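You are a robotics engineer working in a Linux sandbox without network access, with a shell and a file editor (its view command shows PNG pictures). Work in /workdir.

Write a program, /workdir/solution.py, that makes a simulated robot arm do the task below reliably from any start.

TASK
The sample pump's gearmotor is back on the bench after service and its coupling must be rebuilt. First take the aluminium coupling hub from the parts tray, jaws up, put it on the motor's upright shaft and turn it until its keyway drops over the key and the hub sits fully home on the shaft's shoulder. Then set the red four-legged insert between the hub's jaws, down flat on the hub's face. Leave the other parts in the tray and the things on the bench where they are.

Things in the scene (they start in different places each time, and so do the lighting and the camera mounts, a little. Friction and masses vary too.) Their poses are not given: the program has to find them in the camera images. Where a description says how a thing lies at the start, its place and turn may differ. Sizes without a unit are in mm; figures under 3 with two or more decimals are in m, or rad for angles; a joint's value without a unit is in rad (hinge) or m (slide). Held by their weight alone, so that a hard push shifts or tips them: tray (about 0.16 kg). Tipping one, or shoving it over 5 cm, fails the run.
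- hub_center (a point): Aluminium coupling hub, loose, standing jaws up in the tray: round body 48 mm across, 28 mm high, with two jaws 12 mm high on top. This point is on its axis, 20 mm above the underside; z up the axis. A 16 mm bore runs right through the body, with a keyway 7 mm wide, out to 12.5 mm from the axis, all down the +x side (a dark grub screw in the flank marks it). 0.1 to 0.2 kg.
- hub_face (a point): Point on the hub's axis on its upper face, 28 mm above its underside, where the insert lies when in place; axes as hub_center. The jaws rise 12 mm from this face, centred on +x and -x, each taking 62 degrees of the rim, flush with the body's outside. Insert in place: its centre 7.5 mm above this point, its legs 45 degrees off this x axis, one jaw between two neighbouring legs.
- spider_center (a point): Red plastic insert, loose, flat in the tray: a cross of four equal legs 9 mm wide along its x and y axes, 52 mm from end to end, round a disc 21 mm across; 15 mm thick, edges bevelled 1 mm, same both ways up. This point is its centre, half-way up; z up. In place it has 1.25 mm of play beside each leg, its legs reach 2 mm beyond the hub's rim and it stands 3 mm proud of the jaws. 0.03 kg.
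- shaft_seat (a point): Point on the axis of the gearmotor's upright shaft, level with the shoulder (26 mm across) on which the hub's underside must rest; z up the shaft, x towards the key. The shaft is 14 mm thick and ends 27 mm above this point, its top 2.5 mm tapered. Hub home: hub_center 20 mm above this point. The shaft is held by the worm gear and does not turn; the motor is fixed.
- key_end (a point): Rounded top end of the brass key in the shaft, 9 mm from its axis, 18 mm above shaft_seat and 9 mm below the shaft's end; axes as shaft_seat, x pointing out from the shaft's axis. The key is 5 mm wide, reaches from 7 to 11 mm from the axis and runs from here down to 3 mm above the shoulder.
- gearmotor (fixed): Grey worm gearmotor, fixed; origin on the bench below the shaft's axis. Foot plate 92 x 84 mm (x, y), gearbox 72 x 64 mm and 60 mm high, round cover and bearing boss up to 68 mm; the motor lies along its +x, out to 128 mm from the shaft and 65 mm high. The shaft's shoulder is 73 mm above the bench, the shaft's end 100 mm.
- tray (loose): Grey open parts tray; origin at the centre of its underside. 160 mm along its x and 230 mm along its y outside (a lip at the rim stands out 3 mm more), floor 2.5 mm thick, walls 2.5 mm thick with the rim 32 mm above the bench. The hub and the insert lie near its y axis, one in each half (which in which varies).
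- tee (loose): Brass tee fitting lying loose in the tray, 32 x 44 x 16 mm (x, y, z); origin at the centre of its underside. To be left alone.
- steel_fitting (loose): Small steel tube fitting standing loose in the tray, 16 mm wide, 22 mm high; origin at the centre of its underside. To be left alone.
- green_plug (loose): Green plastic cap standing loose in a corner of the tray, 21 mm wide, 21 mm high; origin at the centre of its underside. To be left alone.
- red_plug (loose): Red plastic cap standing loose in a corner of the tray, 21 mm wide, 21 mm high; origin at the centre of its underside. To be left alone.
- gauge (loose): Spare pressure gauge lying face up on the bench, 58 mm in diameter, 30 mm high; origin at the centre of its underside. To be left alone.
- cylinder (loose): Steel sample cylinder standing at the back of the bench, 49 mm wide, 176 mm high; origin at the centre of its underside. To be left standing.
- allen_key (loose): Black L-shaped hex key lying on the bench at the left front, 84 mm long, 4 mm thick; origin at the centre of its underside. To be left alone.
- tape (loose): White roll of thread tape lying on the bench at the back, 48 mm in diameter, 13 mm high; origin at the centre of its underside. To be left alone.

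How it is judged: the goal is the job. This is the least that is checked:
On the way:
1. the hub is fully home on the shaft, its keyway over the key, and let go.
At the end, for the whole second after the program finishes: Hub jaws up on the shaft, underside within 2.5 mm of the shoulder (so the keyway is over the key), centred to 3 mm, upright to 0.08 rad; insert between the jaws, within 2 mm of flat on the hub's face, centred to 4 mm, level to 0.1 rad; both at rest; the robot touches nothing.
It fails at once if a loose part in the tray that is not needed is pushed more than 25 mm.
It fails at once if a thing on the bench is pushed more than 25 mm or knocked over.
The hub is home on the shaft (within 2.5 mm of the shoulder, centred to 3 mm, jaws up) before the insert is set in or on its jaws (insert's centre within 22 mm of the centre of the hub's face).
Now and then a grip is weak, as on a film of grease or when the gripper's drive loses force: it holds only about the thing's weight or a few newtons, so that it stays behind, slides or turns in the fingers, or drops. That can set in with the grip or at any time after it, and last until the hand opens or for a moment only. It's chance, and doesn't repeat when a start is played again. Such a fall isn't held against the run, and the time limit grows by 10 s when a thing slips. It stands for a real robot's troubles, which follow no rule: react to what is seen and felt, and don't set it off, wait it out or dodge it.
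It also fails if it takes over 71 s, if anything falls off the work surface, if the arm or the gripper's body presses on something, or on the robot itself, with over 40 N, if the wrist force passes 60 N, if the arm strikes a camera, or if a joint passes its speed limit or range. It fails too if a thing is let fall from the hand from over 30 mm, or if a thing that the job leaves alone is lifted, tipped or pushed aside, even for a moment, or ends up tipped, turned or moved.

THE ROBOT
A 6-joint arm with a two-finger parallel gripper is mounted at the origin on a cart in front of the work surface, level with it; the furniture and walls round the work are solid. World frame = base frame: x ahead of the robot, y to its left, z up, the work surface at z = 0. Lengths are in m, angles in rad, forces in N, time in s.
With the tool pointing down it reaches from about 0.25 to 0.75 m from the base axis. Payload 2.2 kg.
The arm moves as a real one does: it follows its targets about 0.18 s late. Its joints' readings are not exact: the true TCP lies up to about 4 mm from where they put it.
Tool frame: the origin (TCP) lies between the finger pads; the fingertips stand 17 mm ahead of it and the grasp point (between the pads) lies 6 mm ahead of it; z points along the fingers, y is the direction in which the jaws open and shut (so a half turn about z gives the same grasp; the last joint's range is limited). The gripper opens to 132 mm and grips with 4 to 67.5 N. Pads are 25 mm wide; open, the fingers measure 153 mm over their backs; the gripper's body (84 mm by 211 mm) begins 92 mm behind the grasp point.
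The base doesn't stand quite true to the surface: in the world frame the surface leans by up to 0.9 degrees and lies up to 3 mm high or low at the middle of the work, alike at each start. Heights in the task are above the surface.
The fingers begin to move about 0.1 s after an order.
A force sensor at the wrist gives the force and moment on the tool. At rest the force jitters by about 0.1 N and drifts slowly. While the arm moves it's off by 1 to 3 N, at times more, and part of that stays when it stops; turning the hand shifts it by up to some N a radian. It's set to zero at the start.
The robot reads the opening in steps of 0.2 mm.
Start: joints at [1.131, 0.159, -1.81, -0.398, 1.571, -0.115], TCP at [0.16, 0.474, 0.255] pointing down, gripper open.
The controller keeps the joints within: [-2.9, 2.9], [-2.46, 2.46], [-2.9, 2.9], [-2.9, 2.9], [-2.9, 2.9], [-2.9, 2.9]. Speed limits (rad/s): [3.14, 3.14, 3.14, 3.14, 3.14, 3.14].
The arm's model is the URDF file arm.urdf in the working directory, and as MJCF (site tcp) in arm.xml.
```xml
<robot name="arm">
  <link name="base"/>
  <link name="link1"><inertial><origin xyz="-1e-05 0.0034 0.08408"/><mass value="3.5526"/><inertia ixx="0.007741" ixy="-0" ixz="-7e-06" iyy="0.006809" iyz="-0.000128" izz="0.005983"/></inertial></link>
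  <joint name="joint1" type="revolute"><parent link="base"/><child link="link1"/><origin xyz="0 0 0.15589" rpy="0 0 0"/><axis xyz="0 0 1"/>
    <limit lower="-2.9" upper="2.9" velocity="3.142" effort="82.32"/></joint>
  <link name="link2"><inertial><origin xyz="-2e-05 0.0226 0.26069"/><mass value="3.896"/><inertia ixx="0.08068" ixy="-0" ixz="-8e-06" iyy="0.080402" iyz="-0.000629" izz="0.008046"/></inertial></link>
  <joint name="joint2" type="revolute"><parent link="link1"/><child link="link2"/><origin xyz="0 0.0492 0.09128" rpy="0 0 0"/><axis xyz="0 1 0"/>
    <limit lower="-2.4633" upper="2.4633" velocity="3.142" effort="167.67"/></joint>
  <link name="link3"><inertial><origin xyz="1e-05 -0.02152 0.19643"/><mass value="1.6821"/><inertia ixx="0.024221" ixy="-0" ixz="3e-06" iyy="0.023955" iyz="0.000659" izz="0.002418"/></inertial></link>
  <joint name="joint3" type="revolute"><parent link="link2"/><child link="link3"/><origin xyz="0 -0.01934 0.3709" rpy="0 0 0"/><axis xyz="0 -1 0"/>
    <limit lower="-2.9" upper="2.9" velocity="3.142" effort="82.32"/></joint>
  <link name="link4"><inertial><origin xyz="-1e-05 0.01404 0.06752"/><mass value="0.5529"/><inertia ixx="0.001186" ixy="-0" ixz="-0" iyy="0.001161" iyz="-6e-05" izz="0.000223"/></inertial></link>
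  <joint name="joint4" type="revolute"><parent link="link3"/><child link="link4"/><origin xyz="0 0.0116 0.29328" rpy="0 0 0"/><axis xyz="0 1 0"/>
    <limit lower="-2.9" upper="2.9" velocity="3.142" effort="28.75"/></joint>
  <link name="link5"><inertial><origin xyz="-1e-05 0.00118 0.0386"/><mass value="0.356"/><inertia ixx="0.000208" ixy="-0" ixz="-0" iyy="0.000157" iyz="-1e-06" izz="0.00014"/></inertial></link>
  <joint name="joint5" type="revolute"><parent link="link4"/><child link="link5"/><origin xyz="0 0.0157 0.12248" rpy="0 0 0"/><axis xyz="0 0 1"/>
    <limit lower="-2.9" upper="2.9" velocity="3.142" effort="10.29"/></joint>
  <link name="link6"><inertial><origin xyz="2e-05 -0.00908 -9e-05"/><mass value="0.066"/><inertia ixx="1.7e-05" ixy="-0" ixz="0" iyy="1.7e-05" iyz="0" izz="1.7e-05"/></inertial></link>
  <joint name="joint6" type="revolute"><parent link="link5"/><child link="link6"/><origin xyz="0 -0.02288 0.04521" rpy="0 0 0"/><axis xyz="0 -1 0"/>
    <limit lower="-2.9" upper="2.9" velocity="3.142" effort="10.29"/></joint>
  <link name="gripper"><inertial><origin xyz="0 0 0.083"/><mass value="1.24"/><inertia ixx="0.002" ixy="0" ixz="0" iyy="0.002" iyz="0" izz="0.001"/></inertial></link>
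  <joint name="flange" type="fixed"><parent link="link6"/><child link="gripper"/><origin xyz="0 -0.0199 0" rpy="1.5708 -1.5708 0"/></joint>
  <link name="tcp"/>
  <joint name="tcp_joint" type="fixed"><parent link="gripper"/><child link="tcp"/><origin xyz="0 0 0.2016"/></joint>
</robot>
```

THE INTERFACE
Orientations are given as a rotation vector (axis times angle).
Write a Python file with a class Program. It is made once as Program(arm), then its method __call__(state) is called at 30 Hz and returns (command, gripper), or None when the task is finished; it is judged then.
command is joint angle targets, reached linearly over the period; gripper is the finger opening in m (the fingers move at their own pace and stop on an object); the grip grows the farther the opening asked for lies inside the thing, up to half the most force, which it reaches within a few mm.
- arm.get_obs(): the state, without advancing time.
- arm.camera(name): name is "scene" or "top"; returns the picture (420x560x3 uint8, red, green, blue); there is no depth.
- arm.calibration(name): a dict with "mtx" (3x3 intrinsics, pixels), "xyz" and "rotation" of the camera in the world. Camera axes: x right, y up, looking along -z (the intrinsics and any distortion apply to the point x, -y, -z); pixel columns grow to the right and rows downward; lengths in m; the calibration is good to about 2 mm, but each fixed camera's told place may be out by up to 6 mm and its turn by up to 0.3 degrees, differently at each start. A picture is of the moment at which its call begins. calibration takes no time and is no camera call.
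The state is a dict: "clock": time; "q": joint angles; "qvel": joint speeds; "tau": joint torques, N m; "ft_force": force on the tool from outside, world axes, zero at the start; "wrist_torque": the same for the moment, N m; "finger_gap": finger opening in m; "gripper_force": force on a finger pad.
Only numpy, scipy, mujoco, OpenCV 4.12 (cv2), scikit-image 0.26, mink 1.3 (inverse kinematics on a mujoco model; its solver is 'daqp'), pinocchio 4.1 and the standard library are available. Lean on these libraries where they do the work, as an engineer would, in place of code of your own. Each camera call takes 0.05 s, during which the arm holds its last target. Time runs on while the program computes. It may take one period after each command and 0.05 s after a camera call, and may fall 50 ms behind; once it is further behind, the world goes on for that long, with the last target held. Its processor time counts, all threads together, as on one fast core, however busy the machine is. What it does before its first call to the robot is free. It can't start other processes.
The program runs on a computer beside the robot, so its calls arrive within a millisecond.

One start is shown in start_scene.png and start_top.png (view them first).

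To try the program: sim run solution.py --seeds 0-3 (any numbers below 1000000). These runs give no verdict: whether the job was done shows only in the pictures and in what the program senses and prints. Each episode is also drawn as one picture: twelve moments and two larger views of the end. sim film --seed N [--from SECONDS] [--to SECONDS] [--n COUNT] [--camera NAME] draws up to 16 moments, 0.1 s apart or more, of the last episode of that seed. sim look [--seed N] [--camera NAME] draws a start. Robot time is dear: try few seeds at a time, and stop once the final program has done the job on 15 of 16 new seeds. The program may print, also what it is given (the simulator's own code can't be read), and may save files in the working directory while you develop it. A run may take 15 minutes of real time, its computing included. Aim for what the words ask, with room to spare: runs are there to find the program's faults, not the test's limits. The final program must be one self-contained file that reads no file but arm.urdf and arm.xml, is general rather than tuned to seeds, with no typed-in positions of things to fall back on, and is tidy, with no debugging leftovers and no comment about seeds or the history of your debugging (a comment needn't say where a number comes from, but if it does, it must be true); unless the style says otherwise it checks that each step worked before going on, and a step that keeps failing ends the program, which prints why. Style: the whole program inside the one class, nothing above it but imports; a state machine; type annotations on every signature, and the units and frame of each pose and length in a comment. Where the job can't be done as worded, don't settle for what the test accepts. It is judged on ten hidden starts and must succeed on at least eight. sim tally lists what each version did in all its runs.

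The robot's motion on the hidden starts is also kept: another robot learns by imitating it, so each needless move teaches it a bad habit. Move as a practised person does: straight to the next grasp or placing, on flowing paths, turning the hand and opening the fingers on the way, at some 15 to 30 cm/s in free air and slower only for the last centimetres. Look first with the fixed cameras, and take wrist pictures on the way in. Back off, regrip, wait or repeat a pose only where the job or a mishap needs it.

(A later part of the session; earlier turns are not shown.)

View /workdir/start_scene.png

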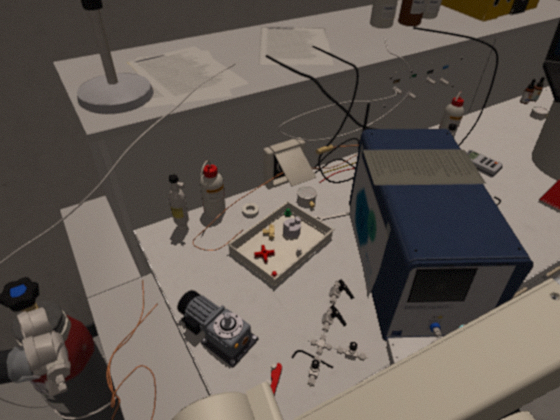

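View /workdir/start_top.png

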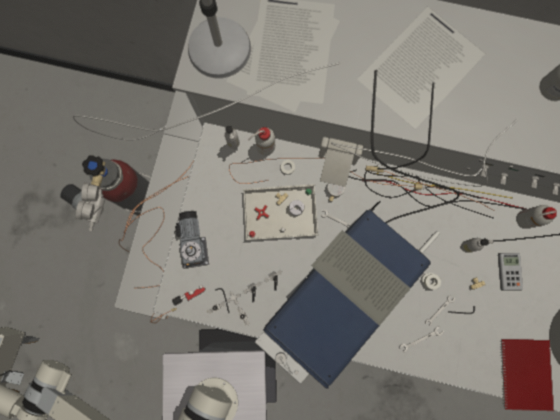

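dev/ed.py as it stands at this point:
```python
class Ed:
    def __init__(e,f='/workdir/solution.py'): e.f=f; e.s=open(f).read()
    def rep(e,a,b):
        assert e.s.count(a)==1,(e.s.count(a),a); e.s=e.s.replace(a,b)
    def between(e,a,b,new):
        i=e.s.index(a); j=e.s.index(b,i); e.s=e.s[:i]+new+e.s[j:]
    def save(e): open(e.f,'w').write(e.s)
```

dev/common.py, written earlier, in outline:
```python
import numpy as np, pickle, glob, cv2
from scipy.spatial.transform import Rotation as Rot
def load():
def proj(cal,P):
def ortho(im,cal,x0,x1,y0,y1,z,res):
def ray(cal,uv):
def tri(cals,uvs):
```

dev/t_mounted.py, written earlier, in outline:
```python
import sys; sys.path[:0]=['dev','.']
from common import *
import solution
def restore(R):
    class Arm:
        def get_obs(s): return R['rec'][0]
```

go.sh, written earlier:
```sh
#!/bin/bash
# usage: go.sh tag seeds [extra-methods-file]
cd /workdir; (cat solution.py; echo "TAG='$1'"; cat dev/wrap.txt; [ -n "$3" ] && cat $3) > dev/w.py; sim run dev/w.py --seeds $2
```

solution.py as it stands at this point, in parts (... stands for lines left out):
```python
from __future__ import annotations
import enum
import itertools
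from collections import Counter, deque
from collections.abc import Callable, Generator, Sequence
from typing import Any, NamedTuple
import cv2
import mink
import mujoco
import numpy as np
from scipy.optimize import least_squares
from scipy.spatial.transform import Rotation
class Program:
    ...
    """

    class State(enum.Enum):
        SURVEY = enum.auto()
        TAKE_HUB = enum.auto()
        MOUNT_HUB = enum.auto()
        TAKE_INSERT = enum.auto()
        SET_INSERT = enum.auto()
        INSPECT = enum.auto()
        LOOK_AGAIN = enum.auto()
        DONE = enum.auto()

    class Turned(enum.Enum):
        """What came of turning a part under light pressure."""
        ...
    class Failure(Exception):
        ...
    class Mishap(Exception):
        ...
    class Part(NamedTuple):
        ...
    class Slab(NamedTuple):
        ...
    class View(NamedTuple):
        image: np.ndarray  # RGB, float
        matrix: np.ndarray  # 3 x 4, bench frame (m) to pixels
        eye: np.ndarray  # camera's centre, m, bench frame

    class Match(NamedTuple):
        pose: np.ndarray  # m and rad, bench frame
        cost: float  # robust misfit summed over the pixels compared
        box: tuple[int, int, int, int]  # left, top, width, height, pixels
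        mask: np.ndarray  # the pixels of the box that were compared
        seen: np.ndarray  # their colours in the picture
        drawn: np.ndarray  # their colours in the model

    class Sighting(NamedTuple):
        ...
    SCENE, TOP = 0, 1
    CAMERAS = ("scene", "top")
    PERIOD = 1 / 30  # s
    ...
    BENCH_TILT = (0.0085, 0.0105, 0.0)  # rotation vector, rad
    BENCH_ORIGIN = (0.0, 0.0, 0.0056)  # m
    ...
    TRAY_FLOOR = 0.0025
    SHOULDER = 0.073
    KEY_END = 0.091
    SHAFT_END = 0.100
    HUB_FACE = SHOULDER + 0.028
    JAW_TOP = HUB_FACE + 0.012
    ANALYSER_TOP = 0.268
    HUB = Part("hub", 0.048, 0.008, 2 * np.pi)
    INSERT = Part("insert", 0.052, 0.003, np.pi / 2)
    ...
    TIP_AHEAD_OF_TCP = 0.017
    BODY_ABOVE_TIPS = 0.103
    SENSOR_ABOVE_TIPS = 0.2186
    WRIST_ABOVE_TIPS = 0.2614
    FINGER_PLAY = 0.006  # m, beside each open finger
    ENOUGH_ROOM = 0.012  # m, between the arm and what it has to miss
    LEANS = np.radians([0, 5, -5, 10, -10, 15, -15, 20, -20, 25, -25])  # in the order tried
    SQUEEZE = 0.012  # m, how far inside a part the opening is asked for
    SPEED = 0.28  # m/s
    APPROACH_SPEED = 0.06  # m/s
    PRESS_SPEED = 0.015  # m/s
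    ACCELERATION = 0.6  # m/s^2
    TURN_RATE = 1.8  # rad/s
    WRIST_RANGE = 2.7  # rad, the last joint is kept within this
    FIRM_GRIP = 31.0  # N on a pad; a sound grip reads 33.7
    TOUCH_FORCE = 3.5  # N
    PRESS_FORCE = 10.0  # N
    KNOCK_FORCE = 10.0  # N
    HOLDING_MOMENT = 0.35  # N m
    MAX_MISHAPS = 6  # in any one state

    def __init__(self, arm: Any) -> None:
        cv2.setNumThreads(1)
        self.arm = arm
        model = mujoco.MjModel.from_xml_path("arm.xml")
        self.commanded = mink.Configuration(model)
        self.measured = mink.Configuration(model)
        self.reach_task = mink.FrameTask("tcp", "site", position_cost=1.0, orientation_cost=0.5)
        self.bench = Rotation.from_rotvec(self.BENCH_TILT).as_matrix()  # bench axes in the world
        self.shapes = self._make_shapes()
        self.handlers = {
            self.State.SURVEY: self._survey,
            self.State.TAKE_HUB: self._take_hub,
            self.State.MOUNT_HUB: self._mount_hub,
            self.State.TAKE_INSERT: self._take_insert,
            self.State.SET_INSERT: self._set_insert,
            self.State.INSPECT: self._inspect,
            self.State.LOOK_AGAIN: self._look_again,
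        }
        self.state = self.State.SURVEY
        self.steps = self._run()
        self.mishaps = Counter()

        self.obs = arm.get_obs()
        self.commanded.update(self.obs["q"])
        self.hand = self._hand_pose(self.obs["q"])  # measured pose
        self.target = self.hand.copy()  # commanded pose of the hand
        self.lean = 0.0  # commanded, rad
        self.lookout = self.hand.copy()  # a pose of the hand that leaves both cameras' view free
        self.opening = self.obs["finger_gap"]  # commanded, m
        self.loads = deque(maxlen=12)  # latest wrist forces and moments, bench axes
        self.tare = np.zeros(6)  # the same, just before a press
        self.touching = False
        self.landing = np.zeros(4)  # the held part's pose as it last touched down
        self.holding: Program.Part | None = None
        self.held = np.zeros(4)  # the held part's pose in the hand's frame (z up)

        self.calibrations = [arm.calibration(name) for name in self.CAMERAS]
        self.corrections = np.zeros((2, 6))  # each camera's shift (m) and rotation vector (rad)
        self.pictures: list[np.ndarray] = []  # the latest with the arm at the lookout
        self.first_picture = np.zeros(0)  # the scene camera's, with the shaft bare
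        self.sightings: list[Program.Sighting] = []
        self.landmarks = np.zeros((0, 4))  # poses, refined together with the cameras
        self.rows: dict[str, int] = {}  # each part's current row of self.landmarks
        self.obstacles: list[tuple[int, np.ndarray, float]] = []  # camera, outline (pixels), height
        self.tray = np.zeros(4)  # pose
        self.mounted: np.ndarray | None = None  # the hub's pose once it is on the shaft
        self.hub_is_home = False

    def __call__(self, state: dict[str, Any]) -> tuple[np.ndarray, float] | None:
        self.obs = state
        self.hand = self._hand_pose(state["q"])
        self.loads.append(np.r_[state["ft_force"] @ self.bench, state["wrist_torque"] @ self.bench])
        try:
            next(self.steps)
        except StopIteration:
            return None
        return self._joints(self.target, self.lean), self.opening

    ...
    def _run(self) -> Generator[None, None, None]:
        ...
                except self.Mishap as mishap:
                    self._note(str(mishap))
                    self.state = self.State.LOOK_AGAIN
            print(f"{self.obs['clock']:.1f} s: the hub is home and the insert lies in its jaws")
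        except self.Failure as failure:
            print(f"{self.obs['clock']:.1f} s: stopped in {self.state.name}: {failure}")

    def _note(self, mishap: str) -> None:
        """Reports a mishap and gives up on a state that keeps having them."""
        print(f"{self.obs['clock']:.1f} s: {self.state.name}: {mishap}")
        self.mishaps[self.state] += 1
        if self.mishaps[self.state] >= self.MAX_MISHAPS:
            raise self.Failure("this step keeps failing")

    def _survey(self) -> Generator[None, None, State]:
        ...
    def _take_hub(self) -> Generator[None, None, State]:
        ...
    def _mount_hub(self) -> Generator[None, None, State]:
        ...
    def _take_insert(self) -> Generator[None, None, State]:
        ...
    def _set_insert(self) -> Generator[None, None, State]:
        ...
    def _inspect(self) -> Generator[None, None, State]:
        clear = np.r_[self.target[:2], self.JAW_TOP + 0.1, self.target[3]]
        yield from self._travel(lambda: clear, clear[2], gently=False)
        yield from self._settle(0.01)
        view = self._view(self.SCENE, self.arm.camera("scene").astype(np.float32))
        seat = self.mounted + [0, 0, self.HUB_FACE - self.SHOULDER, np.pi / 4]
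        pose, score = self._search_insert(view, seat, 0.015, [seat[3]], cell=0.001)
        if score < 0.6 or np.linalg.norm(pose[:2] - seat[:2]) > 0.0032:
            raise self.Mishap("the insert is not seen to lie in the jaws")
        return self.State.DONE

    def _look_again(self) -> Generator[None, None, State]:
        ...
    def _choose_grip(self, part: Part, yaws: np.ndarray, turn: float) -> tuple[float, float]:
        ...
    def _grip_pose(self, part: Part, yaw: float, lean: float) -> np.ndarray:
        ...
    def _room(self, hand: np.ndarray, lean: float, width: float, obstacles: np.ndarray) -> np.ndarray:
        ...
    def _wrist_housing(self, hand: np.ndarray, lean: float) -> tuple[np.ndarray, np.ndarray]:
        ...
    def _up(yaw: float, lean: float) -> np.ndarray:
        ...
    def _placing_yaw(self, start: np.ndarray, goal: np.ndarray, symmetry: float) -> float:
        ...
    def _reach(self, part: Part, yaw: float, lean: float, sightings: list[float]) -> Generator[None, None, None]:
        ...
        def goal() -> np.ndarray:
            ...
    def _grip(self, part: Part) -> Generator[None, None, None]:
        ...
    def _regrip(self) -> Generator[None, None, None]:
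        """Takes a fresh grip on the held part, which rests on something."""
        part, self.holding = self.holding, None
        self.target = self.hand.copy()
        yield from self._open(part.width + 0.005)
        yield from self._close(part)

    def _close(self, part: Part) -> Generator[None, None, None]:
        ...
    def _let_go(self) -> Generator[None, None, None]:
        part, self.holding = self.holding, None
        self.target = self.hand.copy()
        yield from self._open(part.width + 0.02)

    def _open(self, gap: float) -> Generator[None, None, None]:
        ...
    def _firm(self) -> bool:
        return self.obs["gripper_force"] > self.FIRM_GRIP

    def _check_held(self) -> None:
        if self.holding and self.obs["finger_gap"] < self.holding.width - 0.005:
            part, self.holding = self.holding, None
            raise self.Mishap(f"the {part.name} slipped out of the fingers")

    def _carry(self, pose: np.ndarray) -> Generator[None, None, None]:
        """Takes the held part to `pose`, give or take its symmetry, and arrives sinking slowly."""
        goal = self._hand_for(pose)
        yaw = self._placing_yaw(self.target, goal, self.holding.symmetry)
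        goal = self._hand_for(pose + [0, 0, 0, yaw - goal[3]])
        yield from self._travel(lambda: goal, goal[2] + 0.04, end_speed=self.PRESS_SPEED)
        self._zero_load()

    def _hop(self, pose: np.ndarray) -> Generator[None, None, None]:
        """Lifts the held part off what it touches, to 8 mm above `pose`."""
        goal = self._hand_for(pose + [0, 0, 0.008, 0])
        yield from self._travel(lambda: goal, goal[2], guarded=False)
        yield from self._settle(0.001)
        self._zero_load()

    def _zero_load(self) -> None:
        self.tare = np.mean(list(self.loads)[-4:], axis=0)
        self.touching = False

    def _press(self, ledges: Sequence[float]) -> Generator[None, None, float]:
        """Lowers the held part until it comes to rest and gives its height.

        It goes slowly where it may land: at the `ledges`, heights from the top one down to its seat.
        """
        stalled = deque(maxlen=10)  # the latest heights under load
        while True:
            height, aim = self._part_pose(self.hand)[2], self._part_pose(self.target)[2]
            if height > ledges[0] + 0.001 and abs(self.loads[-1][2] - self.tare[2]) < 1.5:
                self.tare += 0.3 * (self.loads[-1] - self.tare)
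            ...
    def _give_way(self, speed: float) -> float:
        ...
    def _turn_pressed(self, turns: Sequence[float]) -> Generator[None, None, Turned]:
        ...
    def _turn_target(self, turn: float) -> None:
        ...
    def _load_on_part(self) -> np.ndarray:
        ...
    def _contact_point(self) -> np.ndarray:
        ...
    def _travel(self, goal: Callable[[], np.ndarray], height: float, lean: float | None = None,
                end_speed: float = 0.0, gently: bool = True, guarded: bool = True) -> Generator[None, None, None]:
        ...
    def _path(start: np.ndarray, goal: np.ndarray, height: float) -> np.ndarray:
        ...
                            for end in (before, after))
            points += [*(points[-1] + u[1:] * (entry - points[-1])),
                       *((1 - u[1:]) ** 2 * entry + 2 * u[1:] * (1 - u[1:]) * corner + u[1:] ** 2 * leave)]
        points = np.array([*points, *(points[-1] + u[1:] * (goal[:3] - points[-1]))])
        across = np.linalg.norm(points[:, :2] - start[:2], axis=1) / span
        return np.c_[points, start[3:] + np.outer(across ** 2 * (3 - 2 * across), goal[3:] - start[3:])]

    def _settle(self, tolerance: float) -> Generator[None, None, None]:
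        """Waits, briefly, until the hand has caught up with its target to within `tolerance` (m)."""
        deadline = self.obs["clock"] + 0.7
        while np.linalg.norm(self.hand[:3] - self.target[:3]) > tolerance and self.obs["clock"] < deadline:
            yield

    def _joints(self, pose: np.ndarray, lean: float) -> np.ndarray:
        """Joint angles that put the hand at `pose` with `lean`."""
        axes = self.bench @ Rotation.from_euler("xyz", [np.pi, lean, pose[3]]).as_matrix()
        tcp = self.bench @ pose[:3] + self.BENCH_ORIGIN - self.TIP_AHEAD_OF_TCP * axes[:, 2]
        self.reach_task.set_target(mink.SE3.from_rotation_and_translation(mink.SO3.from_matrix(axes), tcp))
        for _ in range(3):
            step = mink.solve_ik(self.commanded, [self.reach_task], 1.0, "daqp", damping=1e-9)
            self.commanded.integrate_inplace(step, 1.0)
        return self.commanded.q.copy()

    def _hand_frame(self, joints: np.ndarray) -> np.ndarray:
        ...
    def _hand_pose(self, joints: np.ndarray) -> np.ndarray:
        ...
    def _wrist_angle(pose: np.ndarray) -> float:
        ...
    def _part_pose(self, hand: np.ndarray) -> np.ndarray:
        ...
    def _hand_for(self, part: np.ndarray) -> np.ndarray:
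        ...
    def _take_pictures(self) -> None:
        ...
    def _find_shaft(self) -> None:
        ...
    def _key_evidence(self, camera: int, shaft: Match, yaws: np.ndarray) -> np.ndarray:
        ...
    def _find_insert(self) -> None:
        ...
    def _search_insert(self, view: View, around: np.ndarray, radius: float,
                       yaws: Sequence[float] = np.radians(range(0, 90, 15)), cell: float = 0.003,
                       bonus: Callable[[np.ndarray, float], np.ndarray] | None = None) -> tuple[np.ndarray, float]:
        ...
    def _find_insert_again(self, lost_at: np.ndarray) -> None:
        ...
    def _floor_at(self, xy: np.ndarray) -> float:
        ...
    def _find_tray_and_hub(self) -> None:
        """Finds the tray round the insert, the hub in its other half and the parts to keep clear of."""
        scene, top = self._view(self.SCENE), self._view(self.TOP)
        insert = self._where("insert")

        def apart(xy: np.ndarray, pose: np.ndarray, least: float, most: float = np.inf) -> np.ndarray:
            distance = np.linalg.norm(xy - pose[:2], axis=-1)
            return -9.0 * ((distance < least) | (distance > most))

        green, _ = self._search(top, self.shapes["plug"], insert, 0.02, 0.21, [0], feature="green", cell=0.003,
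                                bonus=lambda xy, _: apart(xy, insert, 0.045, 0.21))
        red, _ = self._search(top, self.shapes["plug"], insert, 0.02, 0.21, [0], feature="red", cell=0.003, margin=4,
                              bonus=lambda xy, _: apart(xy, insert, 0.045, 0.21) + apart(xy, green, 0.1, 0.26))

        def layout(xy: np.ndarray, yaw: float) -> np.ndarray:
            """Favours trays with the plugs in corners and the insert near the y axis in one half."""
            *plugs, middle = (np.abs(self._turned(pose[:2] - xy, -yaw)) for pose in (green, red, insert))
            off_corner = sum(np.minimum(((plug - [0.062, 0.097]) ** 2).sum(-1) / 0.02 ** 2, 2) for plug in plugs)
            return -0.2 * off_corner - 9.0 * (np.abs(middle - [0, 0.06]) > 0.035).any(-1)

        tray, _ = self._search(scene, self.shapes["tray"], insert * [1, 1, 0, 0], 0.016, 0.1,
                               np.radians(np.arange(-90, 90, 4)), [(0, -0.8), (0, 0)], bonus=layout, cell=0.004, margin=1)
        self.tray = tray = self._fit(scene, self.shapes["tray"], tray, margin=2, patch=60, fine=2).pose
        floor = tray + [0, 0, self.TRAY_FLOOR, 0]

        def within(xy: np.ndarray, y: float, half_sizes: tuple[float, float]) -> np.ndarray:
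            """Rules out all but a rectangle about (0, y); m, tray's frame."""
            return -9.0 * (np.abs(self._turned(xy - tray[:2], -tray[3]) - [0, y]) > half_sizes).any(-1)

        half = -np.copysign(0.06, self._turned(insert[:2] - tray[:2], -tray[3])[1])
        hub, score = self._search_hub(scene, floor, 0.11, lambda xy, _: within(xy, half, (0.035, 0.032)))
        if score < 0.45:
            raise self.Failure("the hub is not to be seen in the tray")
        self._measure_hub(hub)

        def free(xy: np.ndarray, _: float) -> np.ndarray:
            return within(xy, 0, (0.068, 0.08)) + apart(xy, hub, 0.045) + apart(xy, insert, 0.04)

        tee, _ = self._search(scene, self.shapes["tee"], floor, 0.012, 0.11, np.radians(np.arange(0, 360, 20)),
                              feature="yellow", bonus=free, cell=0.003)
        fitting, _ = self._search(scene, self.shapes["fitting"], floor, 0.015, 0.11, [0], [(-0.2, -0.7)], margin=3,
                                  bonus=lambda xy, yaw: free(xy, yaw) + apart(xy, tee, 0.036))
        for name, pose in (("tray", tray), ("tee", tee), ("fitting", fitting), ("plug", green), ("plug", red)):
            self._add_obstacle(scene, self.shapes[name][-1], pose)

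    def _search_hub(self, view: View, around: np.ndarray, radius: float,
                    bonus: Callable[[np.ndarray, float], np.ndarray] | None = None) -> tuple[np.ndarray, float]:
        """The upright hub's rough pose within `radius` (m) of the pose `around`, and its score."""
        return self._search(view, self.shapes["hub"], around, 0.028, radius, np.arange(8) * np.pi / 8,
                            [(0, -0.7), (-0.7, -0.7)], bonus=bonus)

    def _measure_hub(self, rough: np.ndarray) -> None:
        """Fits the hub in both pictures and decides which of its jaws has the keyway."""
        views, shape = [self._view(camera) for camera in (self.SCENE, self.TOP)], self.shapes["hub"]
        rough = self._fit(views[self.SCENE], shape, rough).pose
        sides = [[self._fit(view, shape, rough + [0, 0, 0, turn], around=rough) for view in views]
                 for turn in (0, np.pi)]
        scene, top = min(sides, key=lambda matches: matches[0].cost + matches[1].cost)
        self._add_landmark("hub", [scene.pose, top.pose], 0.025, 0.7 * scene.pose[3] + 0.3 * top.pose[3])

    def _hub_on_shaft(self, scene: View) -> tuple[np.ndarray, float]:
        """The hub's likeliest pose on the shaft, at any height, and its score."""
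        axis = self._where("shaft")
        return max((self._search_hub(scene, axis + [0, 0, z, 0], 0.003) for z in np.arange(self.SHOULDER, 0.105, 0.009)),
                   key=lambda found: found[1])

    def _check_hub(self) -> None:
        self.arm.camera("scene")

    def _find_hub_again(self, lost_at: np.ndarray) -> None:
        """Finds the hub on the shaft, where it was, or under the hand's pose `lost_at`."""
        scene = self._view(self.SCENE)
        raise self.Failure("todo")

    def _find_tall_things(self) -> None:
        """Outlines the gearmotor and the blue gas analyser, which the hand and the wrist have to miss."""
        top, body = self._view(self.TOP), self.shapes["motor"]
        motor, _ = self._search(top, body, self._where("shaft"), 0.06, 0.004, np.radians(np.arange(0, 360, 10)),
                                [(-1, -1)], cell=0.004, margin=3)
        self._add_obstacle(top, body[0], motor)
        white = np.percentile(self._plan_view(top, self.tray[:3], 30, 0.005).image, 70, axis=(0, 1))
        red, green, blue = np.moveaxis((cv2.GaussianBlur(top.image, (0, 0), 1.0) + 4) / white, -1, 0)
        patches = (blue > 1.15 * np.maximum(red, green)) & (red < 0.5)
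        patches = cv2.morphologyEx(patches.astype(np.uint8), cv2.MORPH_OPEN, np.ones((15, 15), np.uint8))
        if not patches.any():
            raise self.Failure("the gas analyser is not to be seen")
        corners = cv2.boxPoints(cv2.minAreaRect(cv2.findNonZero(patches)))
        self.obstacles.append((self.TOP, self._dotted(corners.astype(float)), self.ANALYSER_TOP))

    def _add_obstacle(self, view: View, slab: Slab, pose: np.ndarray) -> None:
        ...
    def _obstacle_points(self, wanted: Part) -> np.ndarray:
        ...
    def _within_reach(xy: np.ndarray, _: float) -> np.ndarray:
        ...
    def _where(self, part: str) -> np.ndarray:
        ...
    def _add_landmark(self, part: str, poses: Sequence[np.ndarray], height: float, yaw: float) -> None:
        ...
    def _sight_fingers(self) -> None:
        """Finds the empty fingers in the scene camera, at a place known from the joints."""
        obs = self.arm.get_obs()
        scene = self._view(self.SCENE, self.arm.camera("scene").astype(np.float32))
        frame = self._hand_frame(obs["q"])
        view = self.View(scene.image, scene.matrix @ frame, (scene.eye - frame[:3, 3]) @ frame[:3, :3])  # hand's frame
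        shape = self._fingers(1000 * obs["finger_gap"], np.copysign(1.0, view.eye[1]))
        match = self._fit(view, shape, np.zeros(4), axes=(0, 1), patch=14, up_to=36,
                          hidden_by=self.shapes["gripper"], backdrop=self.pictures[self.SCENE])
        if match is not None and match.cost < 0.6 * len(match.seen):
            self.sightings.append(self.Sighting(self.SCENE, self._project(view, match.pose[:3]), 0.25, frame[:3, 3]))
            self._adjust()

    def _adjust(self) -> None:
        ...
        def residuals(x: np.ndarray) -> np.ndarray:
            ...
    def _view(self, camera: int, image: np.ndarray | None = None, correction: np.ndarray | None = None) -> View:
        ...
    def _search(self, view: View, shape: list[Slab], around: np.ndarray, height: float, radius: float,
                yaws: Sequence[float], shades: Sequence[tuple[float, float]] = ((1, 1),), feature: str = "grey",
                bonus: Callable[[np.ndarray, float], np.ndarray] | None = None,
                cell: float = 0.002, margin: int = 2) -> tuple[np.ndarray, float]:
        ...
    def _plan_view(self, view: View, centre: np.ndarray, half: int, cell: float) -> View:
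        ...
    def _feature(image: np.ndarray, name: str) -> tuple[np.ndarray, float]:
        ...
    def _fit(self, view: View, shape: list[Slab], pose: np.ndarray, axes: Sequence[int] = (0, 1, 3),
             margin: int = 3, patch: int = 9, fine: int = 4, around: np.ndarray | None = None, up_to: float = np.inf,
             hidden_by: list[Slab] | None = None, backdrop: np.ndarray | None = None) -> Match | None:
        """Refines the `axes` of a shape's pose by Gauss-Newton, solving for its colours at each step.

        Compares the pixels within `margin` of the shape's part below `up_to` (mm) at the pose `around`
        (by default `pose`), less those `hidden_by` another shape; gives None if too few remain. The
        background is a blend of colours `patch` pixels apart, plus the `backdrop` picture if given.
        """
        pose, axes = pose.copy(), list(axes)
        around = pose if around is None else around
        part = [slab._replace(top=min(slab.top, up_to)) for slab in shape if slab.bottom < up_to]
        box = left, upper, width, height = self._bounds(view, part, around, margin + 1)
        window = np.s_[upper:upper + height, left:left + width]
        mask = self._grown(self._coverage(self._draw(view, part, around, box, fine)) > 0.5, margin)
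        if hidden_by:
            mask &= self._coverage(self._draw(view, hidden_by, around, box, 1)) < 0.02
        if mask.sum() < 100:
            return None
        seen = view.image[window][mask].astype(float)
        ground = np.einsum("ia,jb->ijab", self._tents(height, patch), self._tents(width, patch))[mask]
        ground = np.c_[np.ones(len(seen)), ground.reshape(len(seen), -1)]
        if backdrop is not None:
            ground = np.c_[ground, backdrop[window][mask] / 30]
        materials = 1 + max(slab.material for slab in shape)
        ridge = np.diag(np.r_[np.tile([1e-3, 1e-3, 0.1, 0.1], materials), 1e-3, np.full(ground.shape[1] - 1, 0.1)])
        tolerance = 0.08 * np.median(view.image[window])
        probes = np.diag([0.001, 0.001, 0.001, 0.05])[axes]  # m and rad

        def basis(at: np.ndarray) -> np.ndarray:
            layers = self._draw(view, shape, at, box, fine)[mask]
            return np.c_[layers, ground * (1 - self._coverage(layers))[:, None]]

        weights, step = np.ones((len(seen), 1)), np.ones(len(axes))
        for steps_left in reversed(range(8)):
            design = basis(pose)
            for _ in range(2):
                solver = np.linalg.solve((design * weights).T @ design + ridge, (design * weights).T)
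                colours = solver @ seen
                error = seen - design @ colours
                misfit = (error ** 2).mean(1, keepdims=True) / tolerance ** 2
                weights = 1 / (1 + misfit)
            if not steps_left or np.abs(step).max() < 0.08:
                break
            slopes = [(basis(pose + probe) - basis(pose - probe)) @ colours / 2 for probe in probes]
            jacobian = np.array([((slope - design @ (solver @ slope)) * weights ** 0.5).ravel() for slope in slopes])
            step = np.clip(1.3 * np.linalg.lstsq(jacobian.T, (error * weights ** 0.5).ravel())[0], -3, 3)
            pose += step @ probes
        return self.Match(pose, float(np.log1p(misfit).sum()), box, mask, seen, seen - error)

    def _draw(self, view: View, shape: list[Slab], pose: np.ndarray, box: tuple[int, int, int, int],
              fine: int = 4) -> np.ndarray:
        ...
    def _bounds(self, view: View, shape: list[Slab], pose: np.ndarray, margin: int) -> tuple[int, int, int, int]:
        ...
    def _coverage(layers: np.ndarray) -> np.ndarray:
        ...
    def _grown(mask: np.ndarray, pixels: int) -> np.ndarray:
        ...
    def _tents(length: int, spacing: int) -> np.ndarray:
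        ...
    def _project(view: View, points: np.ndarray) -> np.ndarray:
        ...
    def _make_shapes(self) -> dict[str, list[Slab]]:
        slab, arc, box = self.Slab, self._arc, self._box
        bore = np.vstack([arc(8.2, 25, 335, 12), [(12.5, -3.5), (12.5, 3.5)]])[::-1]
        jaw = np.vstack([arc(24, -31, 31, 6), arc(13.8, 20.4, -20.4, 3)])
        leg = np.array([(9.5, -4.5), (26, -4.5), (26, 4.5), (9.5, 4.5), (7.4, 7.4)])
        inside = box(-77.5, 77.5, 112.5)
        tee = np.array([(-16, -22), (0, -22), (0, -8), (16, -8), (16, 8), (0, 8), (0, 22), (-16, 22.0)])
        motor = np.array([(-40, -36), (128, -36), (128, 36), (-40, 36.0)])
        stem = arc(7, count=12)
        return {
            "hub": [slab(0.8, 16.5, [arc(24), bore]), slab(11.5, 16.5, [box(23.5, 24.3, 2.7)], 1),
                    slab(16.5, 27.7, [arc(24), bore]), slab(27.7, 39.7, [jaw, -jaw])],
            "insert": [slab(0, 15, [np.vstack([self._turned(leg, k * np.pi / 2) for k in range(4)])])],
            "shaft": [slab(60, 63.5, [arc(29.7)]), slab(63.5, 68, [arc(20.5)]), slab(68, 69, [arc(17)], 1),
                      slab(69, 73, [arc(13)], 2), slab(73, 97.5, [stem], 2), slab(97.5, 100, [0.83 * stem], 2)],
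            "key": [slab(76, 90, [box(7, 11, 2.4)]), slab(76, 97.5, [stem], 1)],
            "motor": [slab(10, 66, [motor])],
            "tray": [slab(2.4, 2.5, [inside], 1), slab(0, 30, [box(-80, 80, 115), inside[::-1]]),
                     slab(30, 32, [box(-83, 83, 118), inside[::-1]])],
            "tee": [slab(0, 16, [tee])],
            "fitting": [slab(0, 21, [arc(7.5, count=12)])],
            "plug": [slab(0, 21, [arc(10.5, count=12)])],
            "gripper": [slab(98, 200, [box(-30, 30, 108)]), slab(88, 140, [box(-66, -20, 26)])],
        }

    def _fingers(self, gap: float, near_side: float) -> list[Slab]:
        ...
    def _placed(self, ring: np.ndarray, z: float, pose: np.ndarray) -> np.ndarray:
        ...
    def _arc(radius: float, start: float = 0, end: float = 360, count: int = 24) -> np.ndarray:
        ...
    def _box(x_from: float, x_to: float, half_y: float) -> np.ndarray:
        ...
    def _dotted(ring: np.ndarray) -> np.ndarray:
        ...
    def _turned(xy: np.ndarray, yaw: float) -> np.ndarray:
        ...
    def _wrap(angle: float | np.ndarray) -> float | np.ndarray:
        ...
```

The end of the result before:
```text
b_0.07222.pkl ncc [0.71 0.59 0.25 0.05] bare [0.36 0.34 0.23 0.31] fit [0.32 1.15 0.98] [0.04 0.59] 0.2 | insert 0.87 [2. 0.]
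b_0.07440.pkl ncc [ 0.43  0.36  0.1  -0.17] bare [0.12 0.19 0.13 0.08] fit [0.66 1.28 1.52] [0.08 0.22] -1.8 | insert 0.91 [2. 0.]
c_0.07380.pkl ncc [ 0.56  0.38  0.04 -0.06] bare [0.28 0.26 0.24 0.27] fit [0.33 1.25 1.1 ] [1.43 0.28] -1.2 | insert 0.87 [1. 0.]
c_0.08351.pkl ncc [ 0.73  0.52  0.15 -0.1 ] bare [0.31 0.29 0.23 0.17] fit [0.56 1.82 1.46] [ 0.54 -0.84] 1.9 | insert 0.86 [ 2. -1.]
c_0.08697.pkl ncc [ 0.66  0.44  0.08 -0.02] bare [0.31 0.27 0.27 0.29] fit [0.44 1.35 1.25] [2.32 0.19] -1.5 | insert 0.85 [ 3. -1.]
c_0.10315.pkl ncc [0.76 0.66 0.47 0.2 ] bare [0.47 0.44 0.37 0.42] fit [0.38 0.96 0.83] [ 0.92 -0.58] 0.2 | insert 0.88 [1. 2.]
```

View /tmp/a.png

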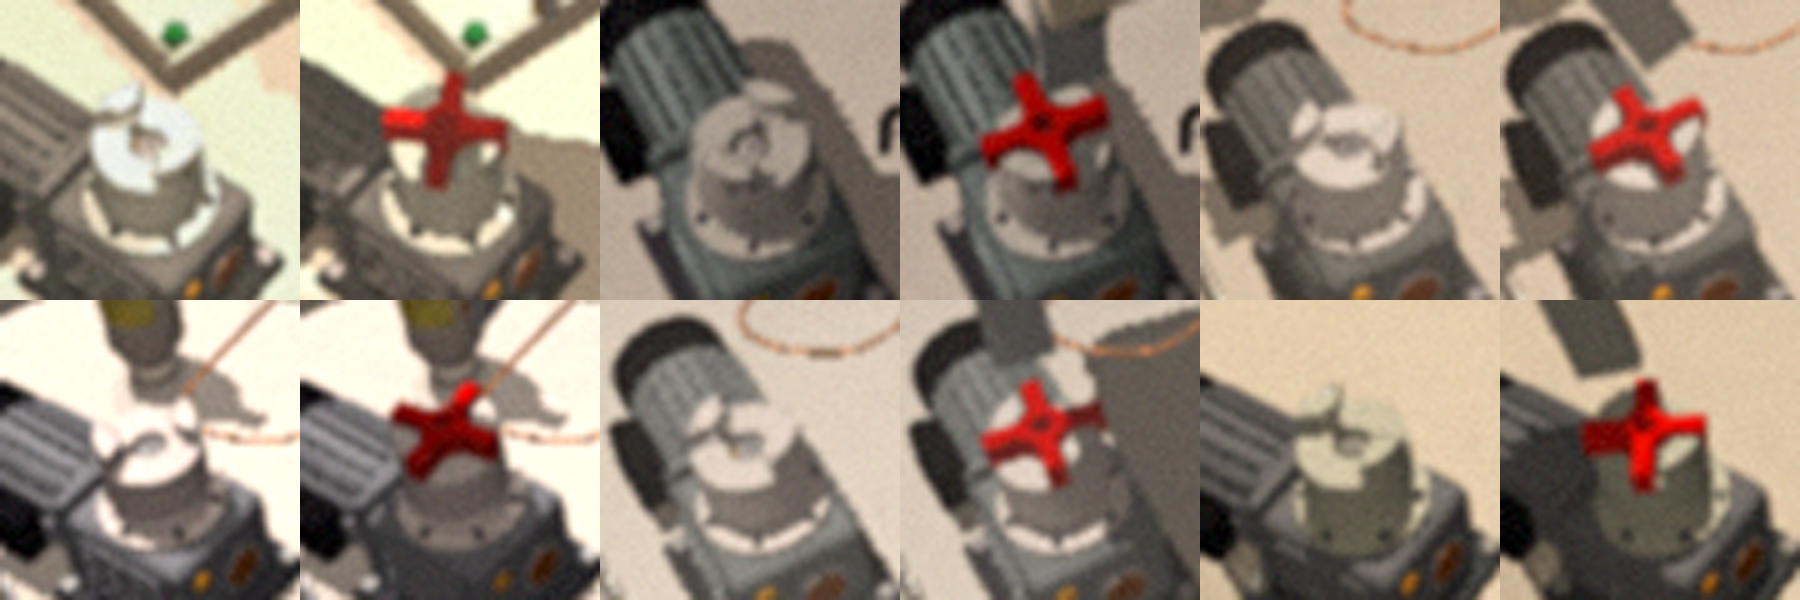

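```bash
cd /workdir; python - <<'E'
import sys; sys.path.insert(0,'dev')
from ed import Ed
e=Ed()
e.between('    def _hub_on_shaft(','    def _find_tall_things','''    def _hub_on_shaft(self, scene: View, yaws: Sequence[float]) -> tuple[np.ndarray, float]:
        """The hub's likeliest pose on the shaft (home, on the key or on its end) and the misfit a pixel."""
        axis, shape = self._where("shaft")[:2], self.shapes["hub"]
        guesses = [np.r_[axis, z, yaw] for z in (self.SHOULDER, self.KEY_END, self.SHAFT_END) for yaw in yaws]
        rough = min((self._fit(scene, shape, guess, axes=(), backdrop=self.first_picture) for guess in guesses),
                    key=lambda match: match.misfit)
        match = self._fit(scene, shape, rough.pose, backdrop=self.first_picture)
        return match.pose, match.misfit

    def _accept_if_home(self, pose: np.ndarray, misfit: float) -> None:
        """Takes a sighting of the hub as its mounted pose, if it is a clear one and shows it home."""
        offset = pose - self._where("shaft")
        if misfit < self.HUB_MISFIT and pose[2] == self.SHOULDER and np.hypot(*offset[:2]) < 0.003:
            change = np.r_[pose[:2] - self.mounted[:2], 0, self._wrap(2 * (pose[3] - self.mounted[3])) / 2]
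            self.mounted += change * (0.65 if self.hub_is_home else 1.0)  # what was felt counts too
            self.hub_is_home = True

    def _check_hub(self) -> None:
        """Looks across at the hub before the insert is taken to it."""
        scene = self._view(self.SCENE, self.arm.camera("scene").astype(np.float32))
        self._accept_if_home(*self._hub_on_shaft(scene, [self.mounted[3]]))
        if not self.hub_is_home:
            raise self.Mishap("the hub was neither felt nor seen to go home")

    def _find_hub_again(self, lost_at: np.ndarray) -> None:
        """Finds the hub on the shaft, where it was, or under the hand's pose `lost_at`."""
        scene, shaft = self._view(self.SCENE), self._where("shaft")
        changes = np.abs(cv2.GaussianBlur(scene.image - self.first_picture, (0, 0), 1.0)).mean(-1) > 5
        changes = cv2.blur(changes.astype(np.float32), (13, 13))

        def changed(xy: np.ndarray, height: float) -> np.ndarray:
            """How much of the picture has changed round points at `xy` and `height`, from 0 to 1."""
            pixels = self._project(scene, np.dstack([xy, np.full(xy.shape[:2], height)])).astype(np.float32)
            return cv2.remap(changes, pixels, None, cv2.INTER_LINEAR)

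        if changed(shaft[None, None, :2], self.SHAFT_END).item() > 0.6:
            pose, misfit = self._hub_on_shaft(scene, np.arange(8) * np.pi / 8)
            self._accept_if_home(pose, misfit)
            if self.hub_is_home:
                return
            if misfit < 1.5 * self.HUB_MISFIT:
                self._measure_hub(pose, self.first_picture)
                return
        places = [(self.landmarks[self.first_hub_row], 0.01, lambda xy, _: 0.1),
                  (lost_at * [1, 1, 0, 0], 0.14, lambda xy, _: 0.4 * changed(xy, 0.02) - 0.3)]
        pose, score = max((self._search_hub(scene, *place) for place in places), key=lambda found: found[1])
        if score < 0.55:
            raise self.Failure("the hub is not to be seen standing jaws up")
        self._measure_hub(np.r_[pose[:2], self._floor_at(pose[:2]), pose[3]])

''')
e.rep('''    def _measure_hub(self, rough: np.ndarray) -> None:''','''    def _measure_hub(self, rough: np.ndarray, backdrop: np.ndarray | None = None) -> None:''')
e.rep('''        rough = self._fit(views[self.SCENE], shape, rough).pose
        sides = [[self._fit(view, shape, rough + [0, 0, 0, turn], around=rough) for view in views]
                 for turn in (0, np.pi)]''','''        rough = self._fit(views[self.SCENE], shape, rough, backdrop=backdrop).pose
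        sides = [[self._fit(view, shape, rough + [0, 0, 0, turn], around=rough, backdrop=behind)
                  for view, behind in zip(views, (backdrop, None))] for turn in (0, np.pi)]''')
e.rep('''matches[0].cost + matches[1].cost''','''sum(match.misfit * len(match.seen) for match in matches)''')
e.rep('''        self._measure_hub(hub)
''','''        self._measure_hub(hub)
        self.first_hub_row = self.rows["hub"]
''')
e.rep('''        self.obstacles: list''','''        self.first_hub_row = 0
        self.obstacles: list''')
e.rep("        cost: float  # robust misfit summed over the pixels compared","        misfit: float  # robust, mean over the pixels compared")
e.rep("match.cost < 0.6 * len(match.seen)","match.misfit < 0.6")
e.rep("float(np.log1p(misfit).sum())","float(np.log1p(misfit).mean())")
e.rep("if not steps_left or np.abs(step).max() < 0.08:","if not steps_left or np.abs(step).max(initial=0) < 0.08:")
e.rep("    MAX_MISHAPS =","    HUB_MISFIT = 0.85  # above this a fit of the hub on the shaft is not believed\n    MAX_MISHAPS =")
e.rep("        self.mounted: np.ndarray | None = None  # the hub's pose once it is on the shaft","        self.mounted = np.array([0, 0, self.SHOULDER, 0])  # the hub's pose once it is on the shaft")
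# final check with the jaws hiding part of the insert
e.between("        seat = self.mounted + [0, 0, self.HUB_FACE","            raise self.Mishap(\"the insert is not seen",'''        pose, score = self._search(view, self.shapes["coupling"], self.mounted, 0.043, 0.015, [self.mounted[3]],
                                   [(1, 1), (0, 0)], feature="red", cell=0.0007, margin=10)
        if score < 0.65 or np.linalg.norm(pose[:2] - self.mounted[:2]) > 0.003:
''')
e.rep('''        inside = box(-77.5''','''        cross = np.vstack([self._turned(leg, k * np.pi / 2) for k in range(4)])
        seated = self._turned(cross, np.pi / 4)
        inside = box(-77.5''')
e.rep('''            "insert": [slab(0, 15, [np.vstack([self._turned(leg, k * np.pi / 2) for k in range(4)])])],''','''            "insert": [slab(0, 15, [cross])],
            "coupling": [slab(28, 40, [seated]), slab(28, 40, [jaw, -jaw], 1), slab(40, 43, [seated])],''')
# set back and regrip
e.between("    def _carry(","    def _hop(",'''    def _carry(self, pose: np.ndarray) -> Generator[None, None, None]:
        """Takes the held part to `pose`, give or take its symmetry, and arrives sinking slowly.

        If the grip weakens as the part leaves the ground, it sets the part back and grips it anew.
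        """
        start, goal = self.target.copy(), self._hand_for(pose)
        yaw = self._placing_yaw(start, goal, self.holding.symmetry)
        goal = self._hand_for(pose + [0, 0, 0, yaw - goal[3]])
        on_ground = self._part_pose(start)[2] < 0.005
        while True:
            for _ in self._travel(lambda: goal, goal[2] + 0.04, end_speed=self.PRESS_SPEED):
                if on_ground and not self._firm() and self.hand[2] < start[2] + 0.025:
                    break
                yield
            else:
                break
            self._note("the grip weakens at the lift")
            self.target = start.copy()
            yield from self._settle(0.001, at_least=0.35)
            yield from self._regrip()
            self.target = start.copy()
        self._zero_load()

''')
e.between("    def _settle(","    def _joints(",'''    def _settle(self, tolerance: float, at_least: float = 0.0) -> Generator[None, None, None]:
        """Waits `at_least` (s), then briefly more until the hand is within `tolerance` (m) of its target."""
        start = self.obs["clock"]
        while (waited := self.obs["clock"] - start) < at_least or \\
                waited < at_least + 0.7 and np.linalg.norm(self.hand[:3] - self.target[:3]) > tolerance:
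            yield

    def _against_friction(self, joints: np.ndarray) -> np.ndarray:
        """Leads each joint's target by what friction would leave it short after it reverses.

        The servo's integrator takes the lead over, but only while all the joints are near their targets.
        """
        slack = np.clip(joints - self.turning_points, -0.001, 0.001)
        if not self.touching:
            self.senses = np.where(np.abs(slack) == 0.001, np.sign(slack), self.senses)
        self.turning_points = joints - slack
        lead = self.FRICTION_LEAD * self.senses - self.taken_over
        if np.abs(joints - self.obs["q"]).max() < 0.065:
            self.taken_over += 0.15 * lead
        return joints + lead

''')
e.rep("return self._joints(self.target, self.lean), self.opening","return self._against_friction(self._joints(self.target, self.lean)), self.opening")
e.rep("    FIRM_GRIP =","    FRICTION_LEAD = np.array([0.004, 0.004, 0.0045, 0.004, 0, 0])  # rad, each joint's friction over its gain\n    FIRM_GRIP =")
e.rep('''        self.lookout =''','''        self.turning_points = self.obs["q"].copy()  # rad, trail the joints' targets by up to 1 mrad
        self.senses = np.zeros(6)  # the way each joint last moved
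        self.taken_over = np.zeros(6)  # rad, the share of the friction lead that the servo has absorbed
        self.lookout =''')
e.rep('''        part, self.holding = self.holding, None
        self.target = self.hand.copy()
        yield from self._open(part.width + 0.02)''','''        part, self.holding, self.touching = self.holding, None, False
        self.target = self.hand.copy()
        yield from self._open(part.width + 0.02)''')
e.rep('''        goal = self._hand_for(pose + [0, 0, 0.008, 0])
''','''        goal = self._hand_for(pose + [0, 0, 0.008, 0])
        self.touching = False
''')
e.rep('''            part, self.holding = self.holding, None
            raise''','''            part, self.holding, self.touching = self.holding, None, False
            raise''')
e.save()
w=Ed('dev/wrap.txt')
w.rep("    def _note(","    def _accept_if_home(s,p,m):\n        print('  hub seen z=%.0f'%(p[2]*1e3),((p-s._where('shaft'))[:2]*1e3).round(1),'yaw %.1f'%np.degrees(s._wrap(2*(p[3]-s.mounted[3]))/2),'misfit %.2f'%m); super()._accept_if_home(p,m)\n    def _search(s,v,shape,*a,**k):\n        r=super()._search(v,shape,*a,**k)\n        if shape is s.shapes['coupling']: print('  inspect',((r[0]-s.mounted)[:2]*1e3).round(1),round(r[1],2))\n        return r\n    def _note(")
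w.save()
E
cat > dev/trk.py <<'E'
import sys; sys.path[:0]=['dev']
from common import *
np.set_printoptions(precision=1,suppress=True,linewidth=220)
for f in sorted(glob.glob(sys.argv[1])):
    R=pickle.load(open(f,'rb')); g=lambda k:np.array([l[k] for l in R['rec']]); h,tg,t=g('hand'),g('target'),g('clock'); st=g('state'); out=[]
    b=[0]+[i for i in range(1,len(st)) if st[i]!=st[i-1]]+[len(st)-1]
    for i,j in zip(b,b[1:]):
        seg=h[i:j]; 
        if j-i<20: continue
        if i>1:
            k=np.argmax(seg[:,2]>seg[0,2]+.03); out.append(f'up {np.linalg.norm(seg[:k+1,:2]-seg[0,:2],axis=1).max()*1e3:.1f}')
        if st[i].startswith('TAKE'):
            e=[np.linalg.norm(seg[np.flatnonzero(seg[:,2]>seg[-1,2]+d)[-1],:2]-seg[-1,:2])*1e3 for d in (.035,.025,.012)]; out.append(f'grip{np.array(e)}')
        elif st[i] in('MOUNT_HUB','SET_INSERT'):
            p=g('part')[i:j]; z=.1 if st[i][0]=='M' else .113; k=np.flatnonzero(p[:,2]>z+.001)[-1]; out.append(f'entry {np.linalg.norm(seg[k,:2]-tg[i+k,:2])*1e3:.1f}')
    print(f[5:],' '.join(out),'gaps',[round(x,2) for x in np.diff(t) if x>.09])
E
python dev/trk.py 'data/run_c*'; python - <<'E'
import sys; sys.path[:0]=['dev','.']
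from t_mounted import *
for f in sorted(glob.glob('data/run_[bc]*')):
    R=pickle.load(open(f,'rb')); P=restore(R)
    print(f, [(P._project(P._view(0),s[3])-s[1]).round(2).tolist() for s in R['sight'] if s[4]<0])
R=pickle.load(open('data/run_c_0.08697.pkl','rb')); S=R['lm'][0]
for l in R['rec'][::3]:
    if 8.2<l['clock']<10.6: print(round(l['clock'],2),(l['part'][:3]-S[:3])*1e3,l['ft_force']-l['tare'][:3],(l['wrist_torque']-l['tare'][3:]))
E
dev/go.sh d 12-15; python dev/trk.py 'data/run_d*'
```

```text
run_c_0.07380.pkl grip[1.1 0.5 0.2] up 5.0 entry 0.1 up 3.6 grip[3.1 1.5 0.3] up 4.7 entry 0.1 up 3.7 gaps [np.float64(0.76)]
run_c_0.08351.pkl grip[1.6 0.6 0.2] up 5.3 entry 0.2 up 4.8 grip[4.5 2.3 0.5] up 5.2 entry 0.2 up 3.3 gaps [np.float64(0.71)]
run_c_0.08697.pkl grip[0.8 0.3 0.1] up 5.3 entry 0.2 up 3.9 grip[3.4 1.6 0.3] up 4.9 entry 0.1 up 3.6 gaps [np.float64(0.78)]
run_c_0.10315.pkl grip[1.2 0.5 0.2] up 5.4 entry 0.2 up 3.5 grip[3.8 1.8 0.4] up 4.4 up 0.0 grip[2.6 1.3 0.3] up 4.4 up 0.0 grip[2.4 1.1 0.2] up 5.0 entry 0.1 up 3.4 gaps [np.float64(0.72), np.float64(0.13), np.float64(0.13)]
data/run_b_0.07222.pkl [[-0.18, -0.43], [0.12, 0.12], [0.08, 0.41]]
data/run_b_0.07440.pkl [[-0.04, -0.26], [-0.06, -0.16], [0.1, 0.1], [-0.02, 0.61]]
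data/run_c_0.07380.pkl [[-0.02, -0.13], [0.0, 0.17], [0.05, -0.02]]
data/run_c_0.08351.pkl [[0.05, -0.02], [-0.2, -0.39], [0.03, 0.08], [0.14, 0.36]]
data/run_c_0.08697.pkl [[-0.07, -0.01], [0.07, 0.01]]
data/run_c_0.10315.pkl [[-0.04, -0.04], [-0.13, -0.11], [0.09, 0.09], [0.12, 0.1]]
8.25 [  0.41  -0.1  106.75] [ 0.01 -0.4   0.34] [-0.01  0.01  0.  ]
8.35 [  0.4   -0.07 104.54] [-0.16 -0.37  0.39] [-0.01 -0.   -0.  ]
8.45 [  0.24  -0.05 102.56] [0.   0.2  0.13] [ 0.01  0.   -0.  ]
8.55 [  0.17  -0.04 100.89] [ 0.12  0.18 -0.26] [ 0.01 -0.01 -0.01]
8.65 [ 0.13 -0.04 99.31] [ 0.07 -0.55 -0.34] [-0.    0.01 -0.01]
8.75 [ 0.17 -0.16 97.52] [-4.03 -0.2   5.95] [-0.48  1.09 -0.27]
8.85 [ 0.29 -0.43 96.97] [-9.07 -0.01 12.93] [-0.84  2.29 -0.57]
8.95 [ 0.22 -0.46 96.89] [-8.26 -0.54 12.4 ] [-0.9   1.96 -0.48]
9.05 [-0.93 -0.46 95.61] [-0.32 -0.8  -0.59] [-0.03 -0.01 -0.01]
9.15 [-1.56 -0.47 94.97] [-0.02  0.09  0.01] [ 0.02 -0.   -0.  ]
9.25 [-1.4  -0.48 94.85] [-0.09 -0.16  0.11] [-0.02 -0.   -0.01]
9.35 [-1.18 -0.3  94.24] [ 0.59 -0.04  0.07] [-0.02 -0.01 -0.01]
9.45 [-1.37 -0.26 92.36] [-0.02  0.04 -0.11] [ 0.01  0.   -0.  ]
9.55 [-1.48 -0.24 90.52] [ 0.21 -0.06 -0.3 ] [-0.01  0.   -0.  ]
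9.65 [-1.4  -0.22 88.53] [ 0.17 -0.7   0.27] [-0.01  0.01 -0.  ]
9.75 [-1.45 -0.23 85.81] [ 0.02 -0.52 -0.14] [-0.01 -0.01  0.  ]
9.85 [-1.53 -0.25 82.82] [0.41 0.1  0.46] [ 0. -0. -0.]
9.95 [-1.56  0.15 79.84] [ 0.1  -0.37  0.09] [-0.12 -0.04 -0.  ]
10.05 [-1.54  0.17 77.37] [ 0.02 -0.27 -0.26] [-0.17 -0.05 -0.  ]
10.15 [-1.53  0.16 75.52] [ 0.65 -0.01 -0.06] [-0.14 -0.06  0.  ]
10.25 [-1.52  0.16 73.95] [-0.08 -0.39  0.15] [-0.11 -0.04 -0.  ]
10.35 [-0.83  0.11 73.37] [-6.05 -1.    9.67] [-0.79  1.46 -0.38]
10.45 [-0.78  0.08 73.34] [-8.84 -0.88 13.89] [-1.08  2.11 -0.55]
10.55 [-0.84  0.27 72.99] [ 0.72 -0.11  2.36] [-0.11 -0.06  0.01]
seed 12: ran (19.17 s, 0.68 s of it while the program computed)
  peaks (forces smoothed over 0.04 s; joint_speed as a share of its limit): {'wrist_N': 16.77, 'joint_speed': 0.65}
  printed:
    data/run_d_0.10335.pkl
      grip hub [-20.   0.] [ 0.527 -0.14   0.002]
      9.5 stall z=72.9 dxy=[-0.1 -0.3] dyaw=-0.0 load=[-5.1  -1.4   5.25 -0.04 -0.03 -0.05] e=-0.1
      grip insert [-164.    0.] [ 0.476 -0.044  0.002]
      hub seen z=73 [-0.3 -0.1] yaw -1.0 misfit 0.48
    12.5 s: SET_INSERT: the grip weakens at the lift
      12.5 sag 14.1
      16.7 stall z=101.0 dxy=[-0.   1.1] dyaw=-44.9 load=[-1.52  0.31  5.98  0.01  0.16 -0.01] e=0.0
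      inspect [0.7 1.4] 0.87
    17.7 s: the hub is home and the insert lies in its jaws
seed 13: ran (19.48 s, 0.62 s of it while the program computed)
  peaks (forces smoothed over 0.04 s; joint_speed as a share of its limit): {'wrist_N': 14.46, 'joint_speed': 0.68}
  printed:
    data/run_d_0.09143.pkl
      grip hub [80.  5.] [ 0.579 -0.267  0.002]
      7.2 sag 18.2
      10.5 stall z=77.6 dxy=[-1. -2.] dyaw=-0.0 load=[-1.7   0.05  7.63  0.02  0.1  -0.01] e=0.7
      grip insert [-49.   0.] [ 0.514 -0.157  0.002]
      hub seen z=73 [ 0.7 -0.3] yaw 1.1 misfit 0.42
      17.0 stall z=100.9 dxy=[-0.1 -0.1] dyaw=45.0 load=[-3.81 -0.58  5.38 -0.1   0.11 -0.05] e=-0.0
      inspect [0.7 1.4] 0.92
    18.0 s: the hub is home and the insert lies in its jaws
seed 14: ran (33.54 s, 0.64 s of it while the program computed)
  peaks (forces smoothed over 0.04 s; joint_speed as a share of its limit): {'wrist_N': 14.21, 'joint_speed': 0.54}
  printed:
    data/run_d_0.09256.pkl
      grip hub [-70.   0.] [ 0.544 -0.1    0.002]
      9.4 stall z=97.7 dxy=[0.2 0.3] dyaw=0.0 load=[-2.4  -6.55  9.1  -0.2   0.07 -0.01] e=-0.4
    9.4 s: MOUNT_HUB: the bore missed the shaft
      11.4 stall z=89.7 dxy=[ 0.3 -3.3] dyaw=0.2 load=[-5.990e+00  4.600e-01  1.186e+01  9.000e-02 -0.000e+00  1.000e-02] e=-0.4
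    11.4 s: MOUNT_HUB: the keyway missed the key
      23.0 stall z=72.9 dxy=[-2.  -0.2] dyaw=-177.1 load=[-1.66 -2.91  6.02 -0.33 -0.03  0.  ] e=-0.4
      grip insert [-154.  -10.] [ 0.511 -0.222  0.002]
      hub seen z=73 [0.3 1. ] yaw -1.3 misfit 0.33
    26.6 s: SET_INSERT: the grip weakens at the lift
      26.6 sag 18.9
      31.1 stall z=101.2 dxy=[-0.  -0.2] dyaw=45.0 load=[-1.84 -0.69  5.33 -0.01  0.14 -0.01] e=0.0
      inspect [1.4 0.7] 0.93
    32.1 s: the hub is home and the insert lies in its jaws
seed 15: ran (19.29 s, 0.59 s of it while the program computed)
  peaks (forces smoothed over 0.04 s; joint_speed as a share of its limit): {'wrist_N': 14.12, 'joint_speed': 0.53}
  printed:
    data/run_d_0.06837.pkl
      grip hub [-50.   0.] [ 0.589 -0.132  0.002]
      9.8 stall z=72.9 dxy=[ 0.  -0.1] dyaw=0.0 load=[-4.25  0.79  6.35  0.03  0.02  0.02] e=-0.9
      grip insert [104.   0.] [ 0.62  -0.261  0.002]
      hub seen z=73 [ 0.9 -0.8] yaw -0.5 misfit 0.55
      16.8 stall z=101.1 dxy=[0. 0.] dyaw=135.0 load=[-2.39 -0.02  6.66  0.03  0.11  0.  ] e=0.1
      inspect [ 0.7 -0.7] 0.92
    17.8 s: the hub is home and the insert lies in its jaws
seed 12 drawn, picture: /workdir/pics/film_39_12.png
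seed 13 drawn, picture: /workdir/pics/film_39_13.png
seed 14 drawn, picture: /workdir/pics/film_39_14.png
seed 15 drawn, picture: /workdir/pics/film_39_15.png
4 run
run_d_0.06837.pkl grip[0.8 0.2 0.1] up 3.4 entry 1.2 up 2.9 grip[4.4 4.5 3.5] up 2.6 entry 0.0 up 1.0 gaps [np.float64(0.72)]
run_d_0.09143.pkl grip[0.6 0.5 0.2] up 2.8 entry 1.9 up 5.6 grip[0.4 0.4 0.3] up 2.6 entry 0.0 up 1.4 gaps [np.float64(0.75)]
run_d_0.09256.pkl grip[0.5 0.4 0.2] up 2.9 entry 0.1 up 4.6 grip[0.8 0.6 0.3] up 2.2 entry 0.1 up 1.4 gaps [np.float64(0.78)]
run_d_0.10335.pkl grip[0.5 0.4 0.2] up 2.9 entry 1.5 up 5.9 grip[3.3 3.5 3.1] up 2.0 entry 1.2 up 0.9 gaps [np.float64(0.81)]
```

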